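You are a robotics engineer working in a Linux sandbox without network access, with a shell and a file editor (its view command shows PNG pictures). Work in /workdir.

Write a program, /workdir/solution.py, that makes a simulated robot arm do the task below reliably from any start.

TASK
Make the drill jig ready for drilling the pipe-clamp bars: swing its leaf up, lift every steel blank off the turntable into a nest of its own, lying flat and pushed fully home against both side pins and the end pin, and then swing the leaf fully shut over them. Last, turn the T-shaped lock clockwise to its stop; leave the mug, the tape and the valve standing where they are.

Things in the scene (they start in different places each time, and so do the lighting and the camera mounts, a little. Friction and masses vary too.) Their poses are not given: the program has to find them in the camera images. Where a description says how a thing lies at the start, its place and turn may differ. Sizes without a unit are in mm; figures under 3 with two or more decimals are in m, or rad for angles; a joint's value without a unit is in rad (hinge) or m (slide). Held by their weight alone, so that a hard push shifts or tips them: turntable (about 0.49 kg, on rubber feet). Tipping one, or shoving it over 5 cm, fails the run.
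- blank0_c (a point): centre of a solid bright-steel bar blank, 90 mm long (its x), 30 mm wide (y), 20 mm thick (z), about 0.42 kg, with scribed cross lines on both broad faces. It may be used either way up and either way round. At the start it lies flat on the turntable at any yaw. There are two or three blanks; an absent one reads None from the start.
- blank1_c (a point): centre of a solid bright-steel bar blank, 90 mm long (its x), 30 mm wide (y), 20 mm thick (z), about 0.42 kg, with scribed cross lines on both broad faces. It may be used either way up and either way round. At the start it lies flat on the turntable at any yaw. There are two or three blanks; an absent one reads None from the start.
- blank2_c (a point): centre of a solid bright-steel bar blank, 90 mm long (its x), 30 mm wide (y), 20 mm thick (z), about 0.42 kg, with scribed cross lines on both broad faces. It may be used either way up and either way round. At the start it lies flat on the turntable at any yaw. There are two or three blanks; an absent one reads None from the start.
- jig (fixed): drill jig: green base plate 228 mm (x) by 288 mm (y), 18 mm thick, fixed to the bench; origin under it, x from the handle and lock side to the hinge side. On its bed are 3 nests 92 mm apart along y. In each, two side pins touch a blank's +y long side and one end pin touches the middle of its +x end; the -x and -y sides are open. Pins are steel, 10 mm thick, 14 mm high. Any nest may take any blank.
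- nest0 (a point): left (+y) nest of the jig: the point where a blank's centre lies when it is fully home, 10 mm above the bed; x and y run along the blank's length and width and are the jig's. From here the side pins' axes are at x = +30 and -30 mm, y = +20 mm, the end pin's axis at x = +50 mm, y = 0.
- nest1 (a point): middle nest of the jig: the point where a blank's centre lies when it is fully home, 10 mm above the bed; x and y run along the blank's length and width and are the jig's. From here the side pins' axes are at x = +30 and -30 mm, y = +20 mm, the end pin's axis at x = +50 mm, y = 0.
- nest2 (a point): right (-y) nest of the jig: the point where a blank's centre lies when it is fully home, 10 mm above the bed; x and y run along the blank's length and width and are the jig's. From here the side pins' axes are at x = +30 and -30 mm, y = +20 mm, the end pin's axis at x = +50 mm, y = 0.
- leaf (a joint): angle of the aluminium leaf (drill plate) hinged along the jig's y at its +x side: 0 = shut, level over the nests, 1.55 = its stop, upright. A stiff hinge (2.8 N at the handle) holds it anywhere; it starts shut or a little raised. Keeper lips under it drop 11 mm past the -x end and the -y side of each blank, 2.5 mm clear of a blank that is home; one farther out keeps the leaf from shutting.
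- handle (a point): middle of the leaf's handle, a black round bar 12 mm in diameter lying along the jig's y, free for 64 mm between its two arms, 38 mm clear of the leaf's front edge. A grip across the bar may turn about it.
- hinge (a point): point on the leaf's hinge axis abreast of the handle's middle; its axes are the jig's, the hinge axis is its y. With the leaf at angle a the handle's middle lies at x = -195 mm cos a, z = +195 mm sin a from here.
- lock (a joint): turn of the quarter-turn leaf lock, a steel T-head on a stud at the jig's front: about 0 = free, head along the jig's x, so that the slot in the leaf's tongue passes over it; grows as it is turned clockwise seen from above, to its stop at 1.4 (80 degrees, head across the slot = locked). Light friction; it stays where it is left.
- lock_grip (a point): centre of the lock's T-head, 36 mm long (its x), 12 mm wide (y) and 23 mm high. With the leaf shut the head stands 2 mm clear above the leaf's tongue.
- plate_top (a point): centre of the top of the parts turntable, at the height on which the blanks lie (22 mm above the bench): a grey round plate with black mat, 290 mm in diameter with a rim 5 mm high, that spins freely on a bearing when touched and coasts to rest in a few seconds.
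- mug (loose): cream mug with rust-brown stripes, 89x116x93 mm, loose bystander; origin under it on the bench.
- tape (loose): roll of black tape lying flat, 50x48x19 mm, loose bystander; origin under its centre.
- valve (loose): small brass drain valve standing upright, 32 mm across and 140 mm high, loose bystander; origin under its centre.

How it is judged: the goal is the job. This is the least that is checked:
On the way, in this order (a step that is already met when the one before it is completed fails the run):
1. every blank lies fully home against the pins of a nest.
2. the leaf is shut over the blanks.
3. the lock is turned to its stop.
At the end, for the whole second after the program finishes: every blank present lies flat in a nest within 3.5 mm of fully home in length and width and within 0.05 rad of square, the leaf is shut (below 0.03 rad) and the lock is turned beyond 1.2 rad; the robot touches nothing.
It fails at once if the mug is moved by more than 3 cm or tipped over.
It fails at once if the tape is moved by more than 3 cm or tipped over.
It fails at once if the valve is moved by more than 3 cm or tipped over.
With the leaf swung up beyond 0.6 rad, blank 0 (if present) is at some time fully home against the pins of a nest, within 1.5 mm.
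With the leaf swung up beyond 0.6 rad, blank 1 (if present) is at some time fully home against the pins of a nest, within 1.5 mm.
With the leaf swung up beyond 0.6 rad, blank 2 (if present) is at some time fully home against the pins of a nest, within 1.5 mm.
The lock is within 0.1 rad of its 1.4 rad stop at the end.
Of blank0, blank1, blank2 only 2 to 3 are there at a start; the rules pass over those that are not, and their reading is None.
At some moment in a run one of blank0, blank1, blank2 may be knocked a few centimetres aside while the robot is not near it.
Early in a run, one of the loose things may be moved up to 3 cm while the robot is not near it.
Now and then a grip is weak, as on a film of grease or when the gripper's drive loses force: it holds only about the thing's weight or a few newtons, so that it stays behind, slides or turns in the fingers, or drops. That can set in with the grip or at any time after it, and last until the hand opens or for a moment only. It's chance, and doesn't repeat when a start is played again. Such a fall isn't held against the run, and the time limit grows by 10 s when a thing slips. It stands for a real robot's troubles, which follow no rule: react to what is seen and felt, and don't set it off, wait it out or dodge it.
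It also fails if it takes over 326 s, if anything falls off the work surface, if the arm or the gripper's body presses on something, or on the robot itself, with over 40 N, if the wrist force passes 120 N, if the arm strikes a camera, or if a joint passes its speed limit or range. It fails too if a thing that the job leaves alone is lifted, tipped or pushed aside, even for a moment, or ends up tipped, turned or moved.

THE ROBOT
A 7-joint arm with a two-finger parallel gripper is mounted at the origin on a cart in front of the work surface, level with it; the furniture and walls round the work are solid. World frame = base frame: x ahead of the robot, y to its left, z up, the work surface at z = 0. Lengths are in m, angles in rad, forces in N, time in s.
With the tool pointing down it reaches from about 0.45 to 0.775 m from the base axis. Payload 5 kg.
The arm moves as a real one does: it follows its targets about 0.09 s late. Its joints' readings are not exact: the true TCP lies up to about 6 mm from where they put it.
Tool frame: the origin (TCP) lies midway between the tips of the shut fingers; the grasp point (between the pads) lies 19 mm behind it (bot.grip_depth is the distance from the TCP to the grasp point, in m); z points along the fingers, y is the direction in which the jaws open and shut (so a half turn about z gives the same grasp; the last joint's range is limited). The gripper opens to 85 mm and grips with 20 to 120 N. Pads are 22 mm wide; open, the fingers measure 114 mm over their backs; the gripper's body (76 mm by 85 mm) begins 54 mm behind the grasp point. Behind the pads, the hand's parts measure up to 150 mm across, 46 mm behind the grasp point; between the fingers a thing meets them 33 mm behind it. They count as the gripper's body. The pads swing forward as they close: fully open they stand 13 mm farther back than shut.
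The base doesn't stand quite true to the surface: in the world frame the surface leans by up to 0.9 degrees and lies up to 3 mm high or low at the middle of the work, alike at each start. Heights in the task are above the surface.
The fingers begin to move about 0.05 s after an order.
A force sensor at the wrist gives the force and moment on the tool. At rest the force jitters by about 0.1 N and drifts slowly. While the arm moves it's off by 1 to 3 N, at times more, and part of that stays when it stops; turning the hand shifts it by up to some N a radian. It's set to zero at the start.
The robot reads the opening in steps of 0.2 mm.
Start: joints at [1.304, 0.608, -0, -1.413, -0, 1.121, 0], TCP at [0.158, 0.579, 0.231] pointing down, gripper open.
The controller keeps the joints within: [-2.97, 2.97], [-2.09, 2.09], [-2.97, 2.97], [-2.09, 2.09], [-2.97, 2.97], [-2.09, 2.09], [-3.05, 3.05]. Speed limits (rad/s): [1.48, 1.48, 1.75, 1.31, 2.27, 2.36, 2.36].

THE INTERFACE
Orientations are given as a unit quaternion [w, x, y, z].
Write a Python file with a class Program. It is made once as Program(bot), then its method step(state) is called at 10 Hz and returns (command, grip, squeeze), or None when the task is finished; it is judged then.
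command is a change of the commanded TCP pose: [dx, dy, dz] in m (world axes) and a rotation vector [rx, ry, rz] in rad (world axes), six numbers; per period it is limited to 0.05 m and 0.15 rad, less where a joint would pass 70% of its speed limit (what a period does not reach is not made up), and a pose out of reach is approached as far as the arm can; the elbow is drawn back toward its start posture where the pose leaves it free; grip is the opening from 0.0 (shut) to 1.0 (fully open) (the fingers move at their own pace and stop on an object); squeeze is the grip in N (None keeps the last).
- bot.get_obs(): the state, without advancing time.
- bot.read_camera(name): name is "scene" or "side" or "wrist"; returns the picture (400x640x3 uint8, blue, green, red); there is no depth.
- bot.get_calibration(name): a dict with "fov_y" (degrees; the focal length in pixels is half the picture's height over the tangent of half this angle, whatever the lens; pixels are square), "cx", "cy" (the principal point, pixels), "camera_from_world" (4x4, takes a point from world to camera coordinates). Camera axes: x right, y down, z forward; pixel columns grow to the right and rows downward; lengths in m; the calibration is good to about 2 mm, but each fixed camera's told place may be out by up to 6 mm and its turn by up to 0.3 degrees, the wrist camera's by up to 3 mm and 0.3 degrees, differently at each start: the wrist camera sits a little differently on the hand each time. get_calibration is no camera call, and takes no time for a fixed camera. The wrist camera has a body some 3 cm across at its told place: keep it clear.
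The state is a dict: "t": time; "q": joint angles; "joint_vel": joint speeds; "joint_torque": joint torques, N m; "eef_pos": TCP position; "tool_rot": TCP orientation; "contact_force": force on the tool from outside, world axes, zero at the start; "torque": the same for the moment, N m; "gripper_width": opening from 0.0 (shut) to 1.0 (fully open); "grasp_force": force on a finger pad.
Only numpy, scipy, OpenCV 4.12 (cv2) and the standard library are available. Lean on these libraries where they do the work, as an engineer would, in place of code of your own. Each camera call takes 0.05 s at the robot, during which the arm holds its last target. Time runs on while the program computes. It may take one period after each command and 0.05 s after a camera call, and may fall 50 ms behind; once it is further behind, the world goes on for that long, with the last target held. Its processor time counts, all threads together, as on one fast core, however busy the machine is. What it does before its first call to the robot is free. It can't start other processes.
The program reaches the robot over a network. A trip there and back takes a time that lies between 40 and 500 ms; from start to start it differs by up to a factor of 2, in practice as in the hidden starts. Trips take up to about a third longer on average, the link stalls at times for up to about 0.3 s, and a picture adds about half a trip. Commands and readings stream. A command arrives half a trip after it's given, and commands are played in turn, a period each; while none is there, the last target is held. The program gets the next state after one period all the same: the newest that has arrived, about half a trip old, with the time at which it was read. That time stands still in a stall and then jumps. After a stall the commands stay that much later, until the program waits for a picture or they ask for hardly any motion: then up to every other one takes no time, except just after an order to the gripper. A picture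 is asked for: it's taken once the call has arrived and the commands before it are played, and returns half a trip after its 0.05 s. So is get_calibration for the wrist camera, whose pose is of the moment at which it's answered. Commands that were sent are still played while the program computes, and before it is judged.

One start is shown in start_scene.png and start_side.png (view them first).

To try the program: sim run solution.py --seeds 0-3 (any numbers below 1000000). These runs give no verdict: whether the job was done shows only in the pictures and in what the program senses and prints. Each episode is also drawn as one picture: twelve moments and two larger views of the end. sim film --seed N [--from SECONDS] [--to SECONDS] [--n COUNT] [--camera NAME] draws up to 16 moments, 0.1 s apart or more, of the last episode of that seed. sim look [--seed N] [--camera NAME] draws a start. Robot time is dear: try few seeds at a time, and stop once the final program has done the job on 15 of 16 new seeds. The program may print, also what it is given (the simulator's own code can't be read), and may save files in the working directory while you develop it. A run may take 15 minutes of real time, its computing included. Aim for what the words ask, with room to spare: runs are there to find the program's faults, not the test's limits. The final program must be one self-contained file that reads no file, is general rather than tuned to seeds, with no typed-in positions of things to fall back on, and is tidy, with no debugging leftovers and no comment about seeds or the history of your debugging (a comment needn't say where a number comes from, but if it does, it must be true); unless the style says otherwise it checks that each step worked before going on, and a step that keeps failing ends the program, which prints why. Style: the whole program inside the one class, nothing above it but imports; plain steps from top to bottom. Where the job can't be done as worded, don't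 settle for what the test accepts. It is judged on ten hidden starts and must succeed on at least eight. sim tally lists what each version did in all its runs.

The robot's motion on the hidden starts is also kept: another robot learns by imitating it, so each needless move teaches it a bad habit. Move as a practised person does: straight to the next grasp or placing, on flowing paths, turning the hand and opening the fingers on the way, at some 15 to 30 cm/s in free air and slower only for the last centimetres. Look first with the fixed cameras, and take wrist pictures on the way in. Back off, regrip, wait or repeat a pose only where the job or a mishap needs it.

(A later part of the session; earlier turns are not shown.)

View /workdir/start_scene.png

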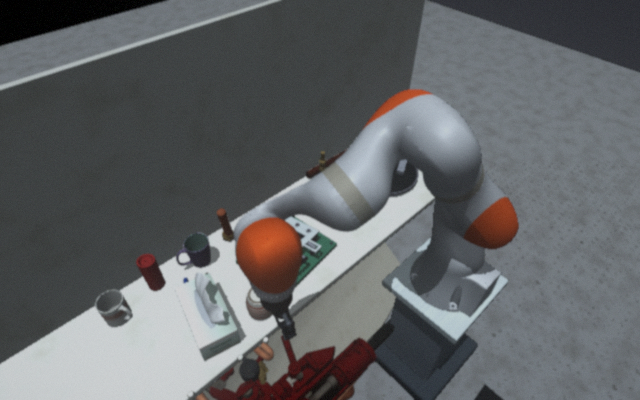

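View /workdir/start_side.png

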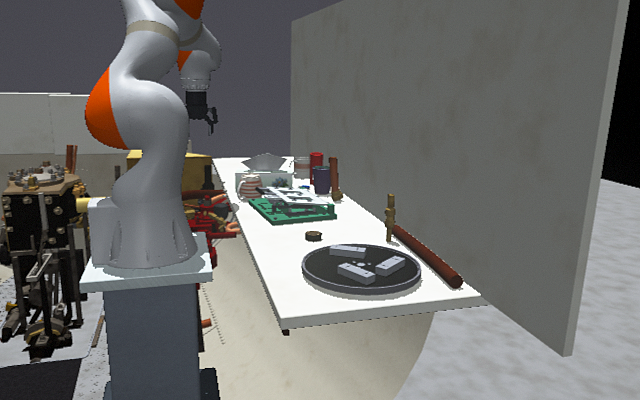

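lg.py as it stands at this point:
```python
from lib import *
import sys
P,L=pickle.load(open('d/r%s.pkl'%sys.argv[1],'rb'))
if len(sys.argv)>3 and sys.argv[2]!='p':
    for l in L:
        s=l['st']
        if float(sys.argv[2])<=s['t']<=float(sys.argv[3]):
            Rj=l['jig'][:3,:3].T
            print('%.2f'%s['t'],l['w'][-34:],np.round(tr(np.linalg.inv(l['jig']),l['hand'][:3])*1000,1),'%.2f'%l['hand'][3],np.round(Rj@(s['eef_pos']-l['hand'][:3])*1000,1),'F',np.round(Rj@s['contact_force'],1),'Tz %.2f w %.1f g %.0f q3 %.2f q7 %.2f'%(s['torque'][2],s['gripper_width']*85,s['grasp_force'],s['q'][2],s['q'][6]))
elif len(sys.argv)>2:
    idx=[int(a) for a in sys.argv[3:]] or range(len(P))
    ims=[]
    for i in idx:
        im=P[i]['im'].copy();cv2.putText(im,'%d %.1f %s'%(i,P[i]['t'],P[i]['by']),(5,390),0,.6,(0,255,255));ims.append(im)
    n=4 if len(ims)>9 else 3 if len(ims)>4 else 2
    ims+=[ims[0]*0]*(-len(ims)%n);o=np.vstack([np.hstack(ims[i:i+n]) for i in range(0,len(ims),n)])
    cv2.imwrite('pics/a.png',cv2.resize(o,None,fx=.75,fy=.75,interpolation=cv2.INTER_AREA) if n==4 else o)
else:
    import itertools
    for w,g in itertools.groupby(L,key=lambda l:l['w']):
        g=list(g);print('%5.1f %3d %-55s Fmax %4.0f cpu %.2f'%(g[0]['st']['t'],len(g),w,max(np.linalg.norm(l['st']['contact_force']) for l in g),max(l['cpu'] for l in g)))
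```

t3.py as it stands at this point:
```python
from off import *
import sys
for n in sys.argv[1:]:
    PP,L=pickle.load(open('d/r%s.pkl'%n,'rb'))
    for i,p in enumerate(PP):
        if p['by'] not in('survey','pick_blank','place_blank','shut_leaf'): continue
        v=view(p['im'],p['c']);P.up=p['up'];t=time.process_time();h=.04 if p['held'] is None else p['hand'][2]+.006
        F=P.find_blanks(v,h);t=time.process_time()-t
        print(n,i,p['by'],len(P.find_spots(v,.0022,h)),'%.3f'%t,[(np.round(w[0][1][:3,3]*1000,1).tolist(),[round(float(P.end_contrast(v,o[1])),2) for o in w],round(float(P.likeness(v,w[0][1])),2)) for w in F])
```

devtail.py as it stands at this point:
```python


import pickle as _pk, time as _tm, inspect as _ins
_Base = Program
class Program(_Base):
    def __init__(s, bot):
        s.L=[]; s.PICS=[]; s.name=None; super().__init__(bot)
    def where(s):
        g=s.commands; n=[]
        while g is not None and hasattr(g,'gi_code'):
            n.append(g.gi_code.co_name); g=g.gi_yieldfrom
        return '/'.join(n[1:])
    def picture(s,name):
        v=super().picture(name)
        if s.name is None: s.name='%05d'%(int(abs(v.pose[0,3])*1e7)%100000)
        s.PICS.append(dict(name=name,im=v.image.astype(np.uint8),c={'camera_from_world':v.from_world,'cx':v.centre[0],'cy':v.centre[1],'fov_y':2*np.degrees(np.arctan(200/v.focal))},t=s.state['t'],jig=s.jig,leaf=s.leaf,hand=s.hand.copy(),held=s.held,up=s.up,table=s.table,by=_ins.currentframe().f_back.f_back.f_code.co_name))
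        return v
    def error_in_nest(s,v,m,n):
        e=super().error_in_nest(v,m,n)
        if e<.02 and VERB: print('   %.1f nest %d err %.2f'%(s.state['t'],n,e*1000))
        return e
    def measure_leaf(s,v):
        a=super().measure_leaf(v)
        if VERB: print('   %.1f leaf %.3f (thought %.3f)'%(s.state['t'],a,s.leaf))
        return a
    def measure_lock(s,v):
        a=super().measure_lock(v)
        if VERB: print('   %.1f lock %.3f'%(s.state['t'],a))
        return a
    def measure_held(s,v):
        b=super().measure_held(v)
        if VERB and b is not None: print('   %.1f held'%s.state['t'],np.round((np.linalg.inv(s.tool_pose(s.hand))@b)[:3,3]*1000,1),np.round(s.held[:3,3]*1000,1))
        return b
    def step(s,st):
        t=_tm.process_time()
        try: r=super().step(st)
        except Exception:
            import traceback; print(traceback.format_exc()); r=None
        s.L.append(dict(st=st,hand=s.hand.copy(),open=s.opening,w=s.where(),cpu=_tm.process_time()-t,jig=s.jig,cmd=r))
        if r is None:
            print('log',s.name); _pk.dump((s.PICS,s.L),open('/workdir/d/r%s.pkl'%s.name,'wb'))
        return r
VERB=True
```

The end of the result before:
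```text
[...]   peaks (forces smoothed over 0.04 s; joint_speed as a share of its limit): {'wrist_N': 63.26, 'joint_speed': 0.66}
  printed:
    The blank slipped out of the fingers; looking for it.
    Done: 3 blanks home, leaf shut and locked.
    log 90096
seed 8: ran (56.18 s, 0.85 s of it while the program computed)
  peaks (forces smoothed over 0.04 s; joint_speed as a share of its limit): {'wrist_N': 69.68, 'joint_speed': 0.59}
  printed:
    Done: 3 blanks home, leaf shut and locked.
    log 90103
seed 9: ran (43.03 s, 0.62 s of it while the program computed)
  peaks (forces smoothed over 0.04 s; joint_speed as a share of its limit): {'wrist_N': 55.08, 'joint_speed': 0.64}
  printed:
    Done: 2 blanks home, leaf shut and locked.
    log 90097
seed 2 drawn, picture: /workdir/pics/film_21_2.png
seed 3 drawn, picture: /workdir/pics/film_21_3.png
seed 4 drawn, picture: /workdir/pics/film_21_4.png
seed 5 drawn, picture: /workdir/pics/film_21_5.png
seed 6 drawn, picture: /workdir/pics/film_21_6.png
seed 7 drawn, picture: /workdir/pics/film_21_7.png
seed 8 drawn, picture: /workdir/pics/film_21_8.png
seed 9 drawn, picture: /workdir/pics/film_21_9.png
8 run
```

```bash
cd /workdir; sed -i "s/s.name='%05d'%(int(abs(v.pose\[0,3\])\*1e7)%100000)/s.name='%05d'%(int(v.image.sum())%100000)/" devtail.py; python3 lg.py 90104 p; cp pics/a.png pics/b.png; python3 lg.py 90112 p; cp pics/a.png pics/c.png; python3 lg.py 90096 p;  python3 t3.py 90104 90112; for n in 90102 90118 90104 90111 90112 90096 90103 90097; do echo $n; python3 lg.py $n | awk '$5>22'; done
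```

View /workdir/pics/b.png

View /workdir/pics/c.png

View /workdir/pics/a.png

```text
90104 4 survey 68 0.075 [([443.9, 99.6, 33.1], [1.0, 0.09], 1.0), ([433.9, 240.7, 33.8], [1.0, 0.23], 0.89), ([519.2, 155.6, 33.6], [1.0, 0.04], 0.83)]
90104 5 pick_blank 6 0.010 [([519.6, 155.5, 33.1], [0.97, 0.08], 1.0), ([434.3, 240.6, 34.2], [0.93, 0.03], 0.93)]
90104 6 place_blank 3 0.007 [([469.8, -311.8, 63.8], [0.3, 0.12], 0.85)]
90104 7 place_blank 5 0.008 [([475.6, -309.4, 25.5], [0.76, 0.05], 0.93)]
90104 8 pick_blank 5 0.009 [([519.7, 155.5, 32.4], [0.97, 0.05], 0.88), ([444.5, 99.3, 32.7], [0.94, 0.12], 0.88)]
90104 9 pick_blank 4 0.006 [([519.8, 156.0, 33.5], [0.86, 0.04], 0.88)]
90104 10 place_blank 9 0.022 [([486.3, -222.3, 65.6], [0.3, 0.09], 0.95), ([476.0, -309.1, 24.6], [0.4, 0.06], 0.85)]
90104 11 place_blank 12 0.011 [([491.5, -218.7, 25.6], [0.92, 0.02], 0.97), ([475.6, -309.2, 24.9], [0.85, 0.06], 0.95)]
90104 12 survey 31 0.022 [([491.3, -219.1, 26.3], [0.95, 0.24], 1.0), ([475.7, -309.6, 24.4], [0.97, 0.19], 0.98)]
90104 13 survey 74 0.091 [([442.2, 92.4, 33.4], [1.0, 0.07], 0.97), ([194.8, 316.9, 51.6], [0.26, 0.09], 0.57)]
90104 14 pick_blank 5 0.008 [([442.4, 92.9, 32.4], [0.94, 0.17], 0.94)]
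90104 15 place_blank 8 0.017 [([502.0, -131.5, 66.3], [0.27, 0.07], 0.95), ([491.3, -218.5, 25.4], [0.41, 0.1], 0.89)]
90104 16 place_blank 18 0.021 [([475.5, -309.6, 24.1], [0.82, 0.11], 0.97), ([491.3, -218.8, 25.2], [0.89, 0.02], 0.93), ([507.1, -128.0, 26.5], [0.82, 0.09], 0.75)]
90112 4 survey 124 0.210 [([439.4, 238.5, 38.8], [1.0, 0.04], 0.95), ([467.5, 340.0, 39.8], [1.0, 0.04], 0.79)]
90112 5 pick_blank 5 0.007 [([467.8, 340.1, 40.3], [0.96, 0.03], 0.88)]
90112 6 place_blank 8 0.015 [([477.5, -246.4, 68.9], [0.41, 0.07], 0.88)]
90112 7 place_blank 14 0.009 [([483.1, -243.6, 29.9], [0.86, 0.1], 0.94)]
90112 8 pick_blank 9 0.008 []
90112 9 survey 95 0.152 [([455.0, 299.3, 38.4], [1.0, 0.04], 1.0), ([275.2, 224.6, 55.5], [0.38, 0.25], 0.85), ([296.5, 331.6, 43.1], [0.17, 0.13], 0.58)]
90112 10 pick_blank 6 0.008 [([455.6, 299.6, 39.4], [1.0, 0.05], 0.89)]
90112 11 place_blank 7 0.018 [([473.2, -339.4, 68.9], [0.39, 0.21], 0.92)]
90112 12 place_blank 12 0.013 [([483.4, -243.4, 29.8], [0.82, 0.15], 0.92), ([477.9, -337.2, 29.3], [0.81, 0.24], 0.89)]
90112 13 pick_blank 6 0.011 [([483.8, -243.5, 29.9], [0.73, 0.27], 1.0), ([478.4, -337.3, 29.5], [0.61, 0.19], 0.94)]
90112 14 place_blank 6 0.015 [([473.8, -339.3, 65.2], [0.39, 0.05], 0.92)]
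90112 15 place_blank 14 0.015 [([483.3, -243.6, 29.6], [0.77, 0.12], 0.9), ([477.8, -337.3, 30.0], [0.84, 0.21], 0.89)]
90112 16 pick_blank 6 0.010 [([483.6, -243.9, 30.2], [0.7, 0.3], 1.0), ([478.3, -337.6, 29.6], [0.61, 0.14], 0.91)]
90112 17 place_blank 6 0.014 [([473.8, -339.4, 69.0], [0.43, 0.19], 0.92)]
90112 18 place_blank 16 0.021 [([483.2, -243.6, 30.0], [0.82, 0.13], 0.91), ([477.7, -335.9, 29.9], [0.85, 0.27], 0.88)]
90112 19 pick_blank 17 0.028 []
90112 20 pick_blank 31 0.067 []
90112 21 survey 150 0.419 []
90112 22 survey 98 0.122 [([212.9, 283.1, 2.9], [0.21, 0.19], 0.57)]
90112 23 pick_blank 19 0.051 []
90112 24 survey 118 0.306 [([144.1, 239.5, 30.0], [0.17, 0.07], 0.8)]
90112 25 pick_blank 4 0.005 []
90112 26 survey 66 0.119 [([128.6, 236.3, 37.0], [0.19, 0.08], 0.78)]
90112 27 pick_blank 6 0.008 []
90112 28 survey 79 0.132 [([117.9, 239.9, 29.2], [0.25, 0.07], 0.67)]
90112 29 pick_blank 6 0.008 []
90112 30 survey 70 0.126 []
90112 31 survey 89 0.094 []
90112 32 survey 47 0.039 [([475.9, -335.5, 28.1], [1.0, 0.43], 1.0), ([481.4, -243.3, 30.0], [0.96, 0.18], 1.0)]
90102
  6.1  21 open_leaf/swing_leaf                                    Fmax   74 cpu 0.00
 49.1   3 shut_leaf/swing_leaf/release/hold                       Fmax   55 cpu 0.00
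 56.1   1                                                         Fmax    1 cpu 0.05
90118
  4.9  23 open_leaf/swing_leaf                                    Fmax   71 cpu 0.00
 36.7   3 shut_leaf/swing_leaf/release/hold                       Fmax   37 cpu 0.00
 43.9   1                                                         Fmax    0 cpu 0.04
90104
  6.6  24 open_leaf/swing_leaf                                    Fmax   62 cpu 0.00
 47.7   1                                                         Fmax    1 cpu 0.04
90111
  4.9  21 open_leaf/swing_leaf                                    Fmax   65 cpu 0.00
 37.4   5 shut_leaf/swing_leaf/release/hold                       Fmax   58 cpu 0.00
 45.0   1                                                         Fmax    1 cpu 0.04
90112
  6.3  21 open_leaf/swing_leaf                                    Fmax   53 cpu 0.00
 74.2   1                                                         Fmax    1 cpu 0.06
90096
  4.8  24 open_leaf/swing_leaf                                    Fmax   63 cpu 0.00
 52.2   3 load_blanks/pick_blank/grip/hold                        Fmax   33 cpu 0.00
 63.6   5 shut_leaf/swing_leaf/release/hold                       Fmax   58 cpu 0.00
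 71.2   1                                                         Fmax    1 cpu 0.04
90103
  6.7  24 open_leaf/swing_leaf                                    Fmax   69 cpu 0.00
 47.0   4 shut_leaf/swing_leaf/release/hold                       Fmax   48 cpu 0.00
 54.5   1                                                         Fmax    1 cpu 0.04
90097
  4.3  20 open_leaf/swing_leaf                                    Fmax   51 cpu 0.00
 34.0   3 shut_leaf/swing_leaf/release/hold                       Fmax   45 cpu 0.00
 41.4   1                                                         Fmax    1 cpu 0.03
```

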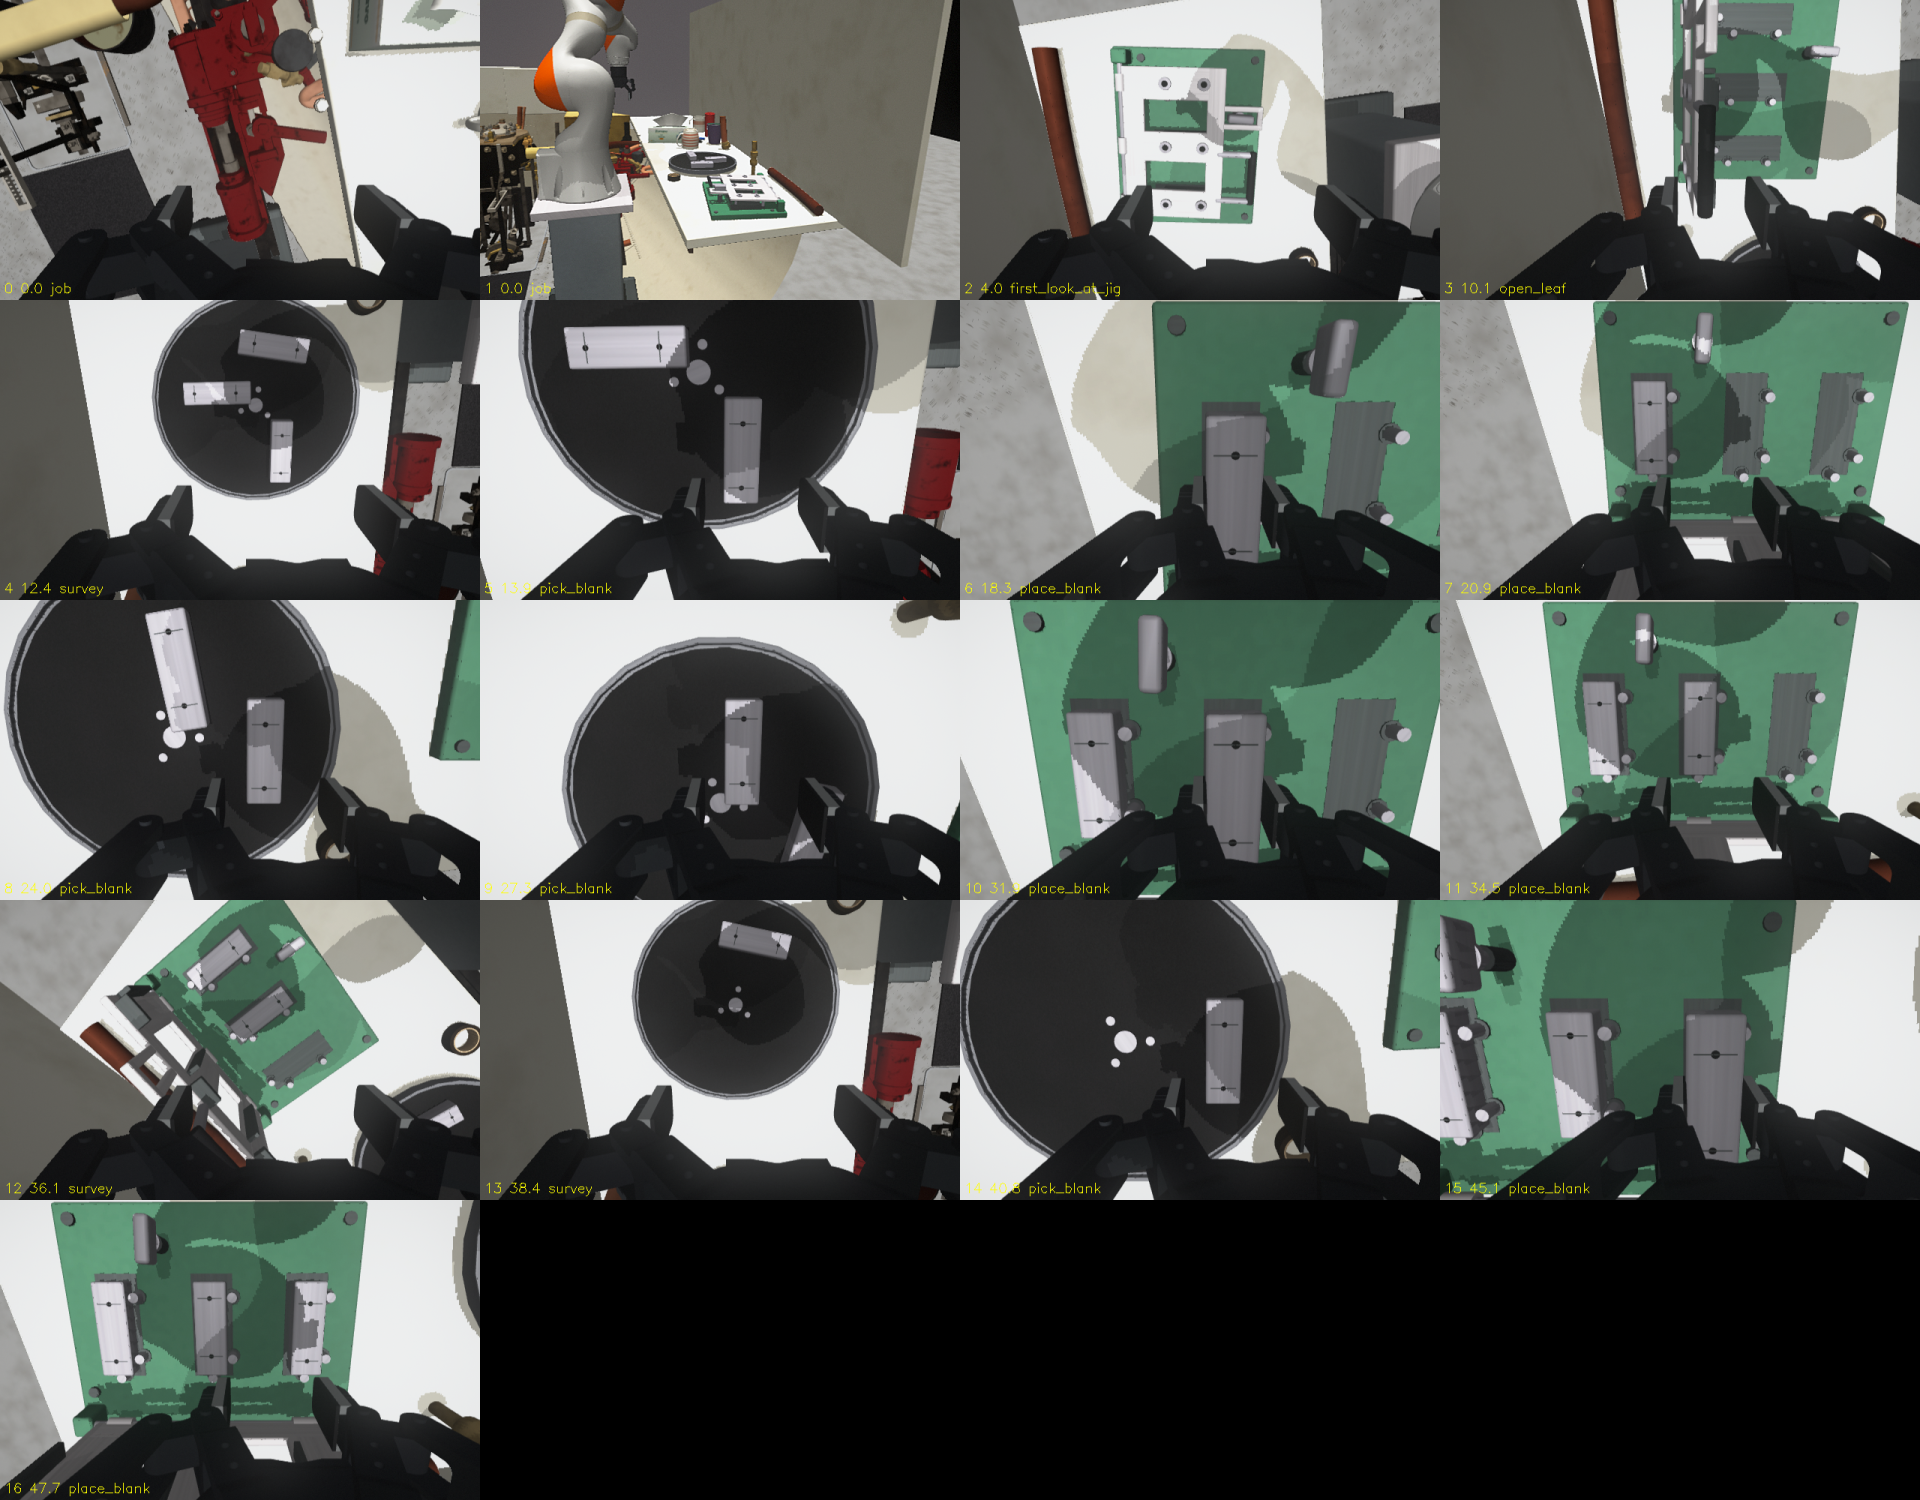

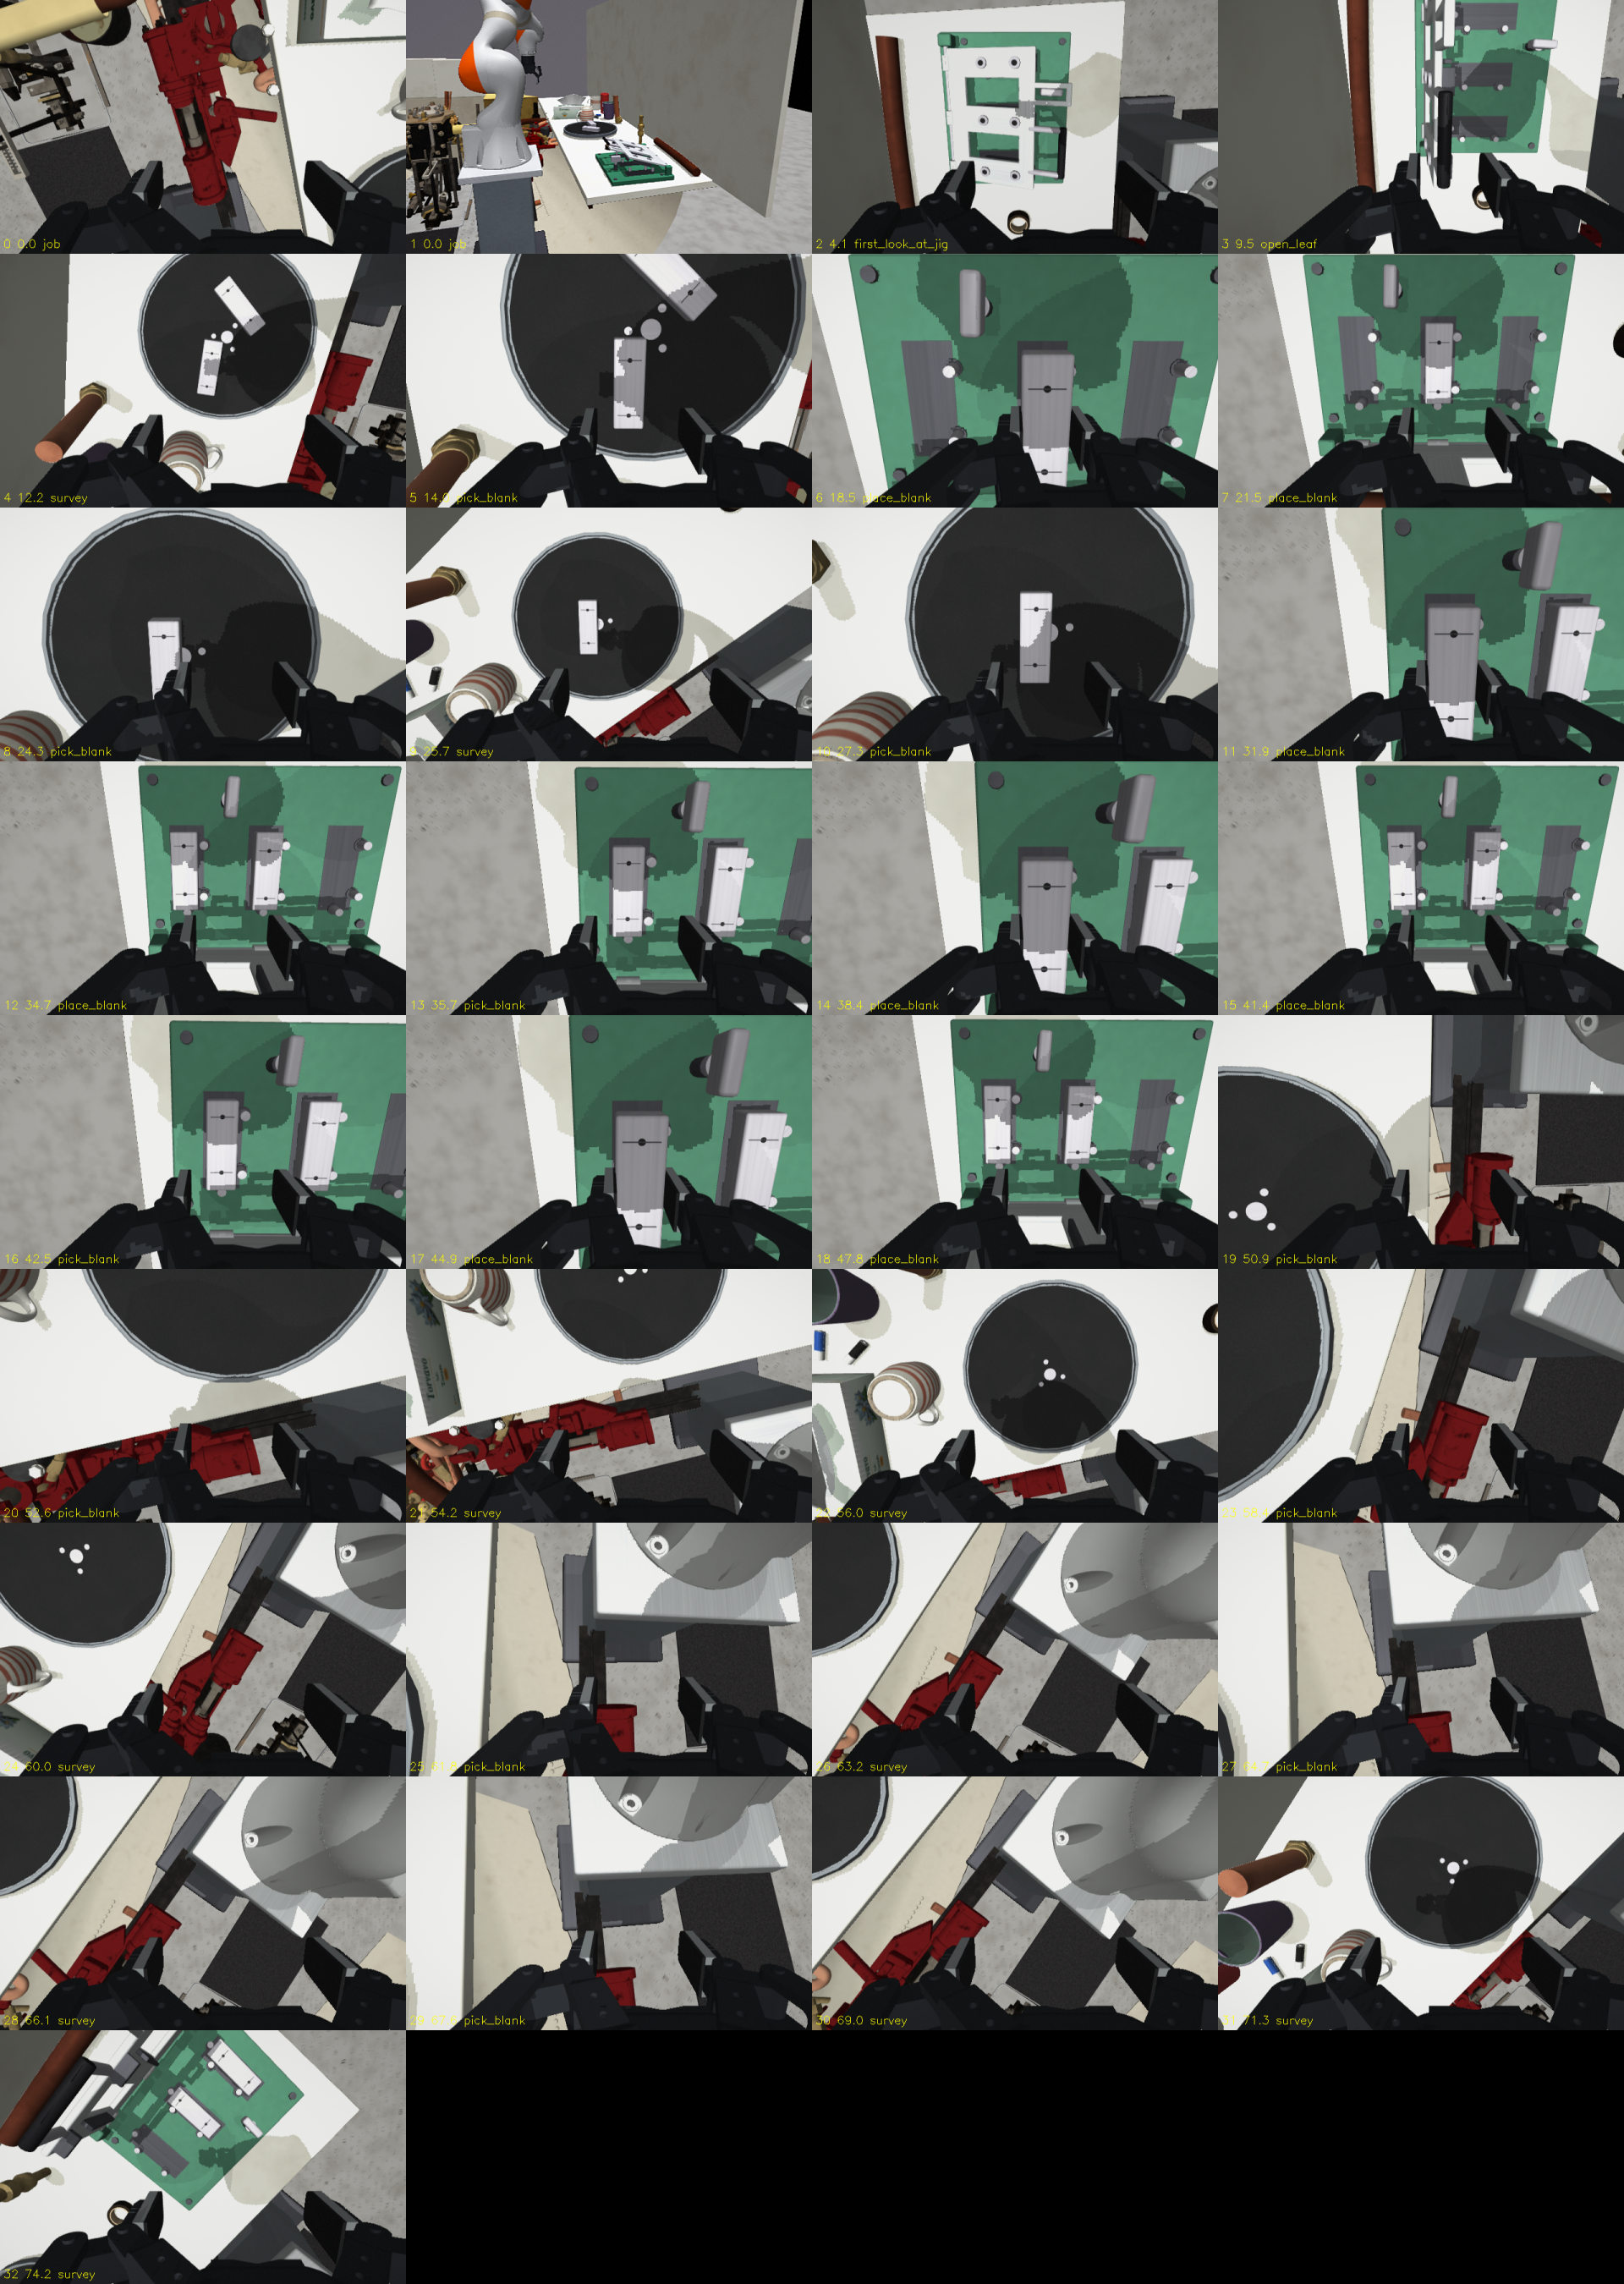

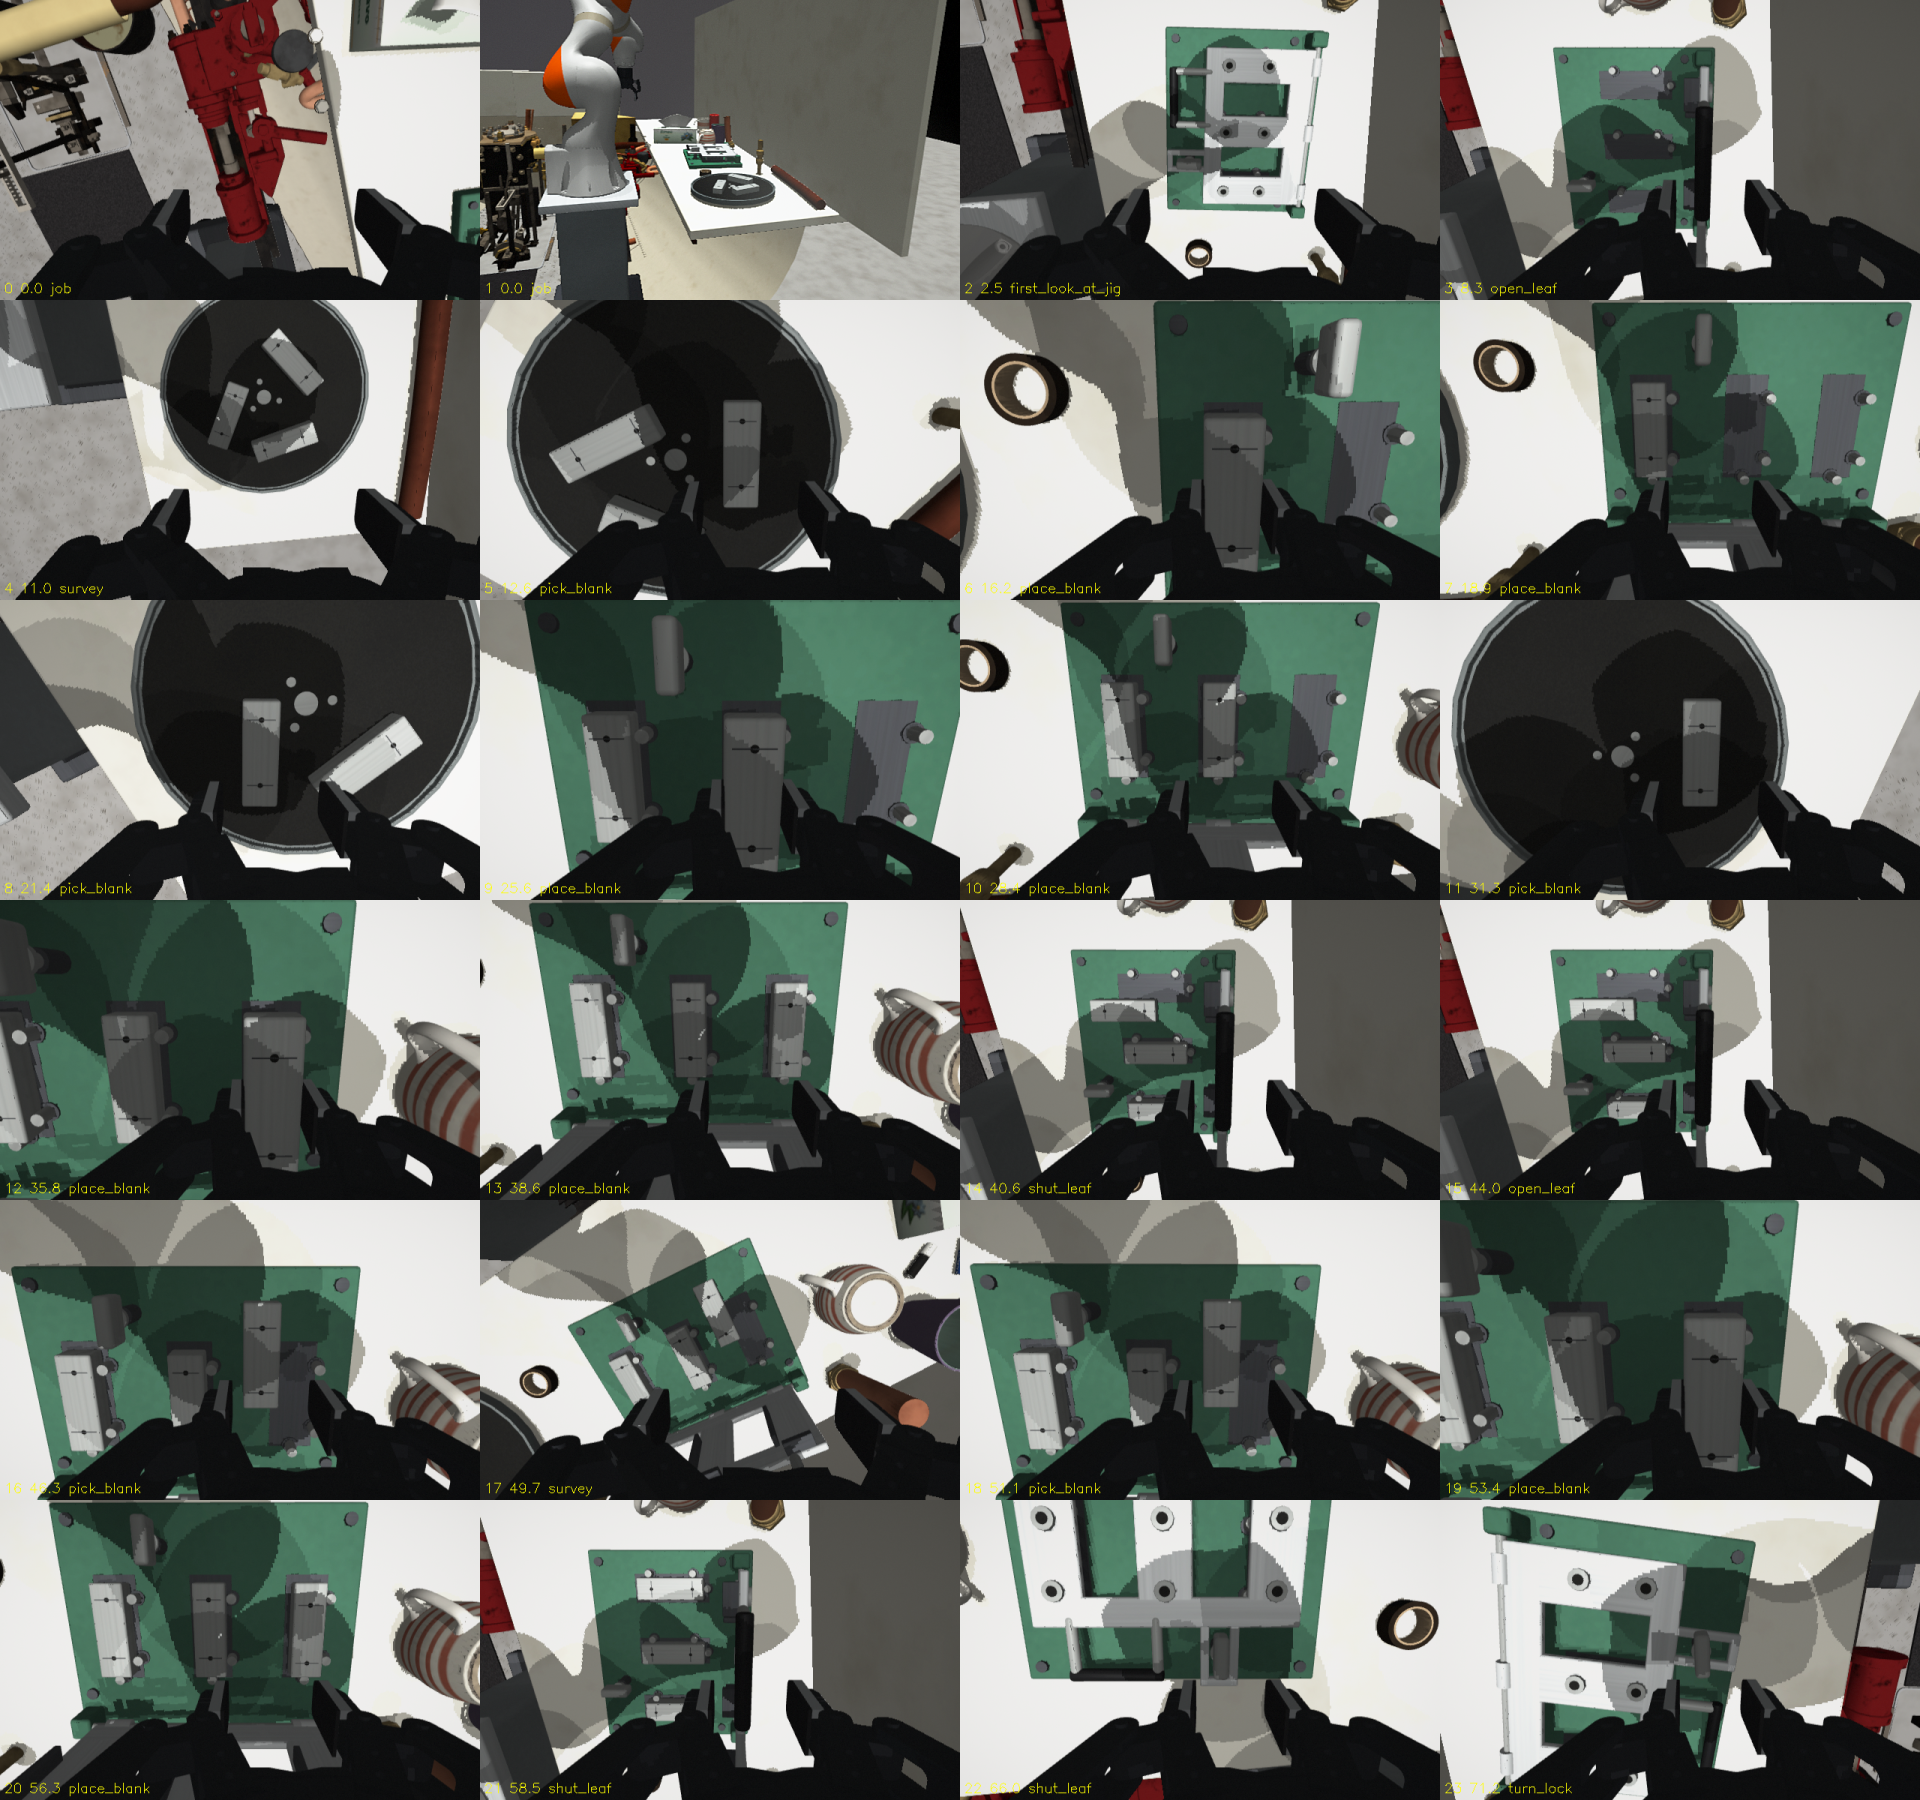

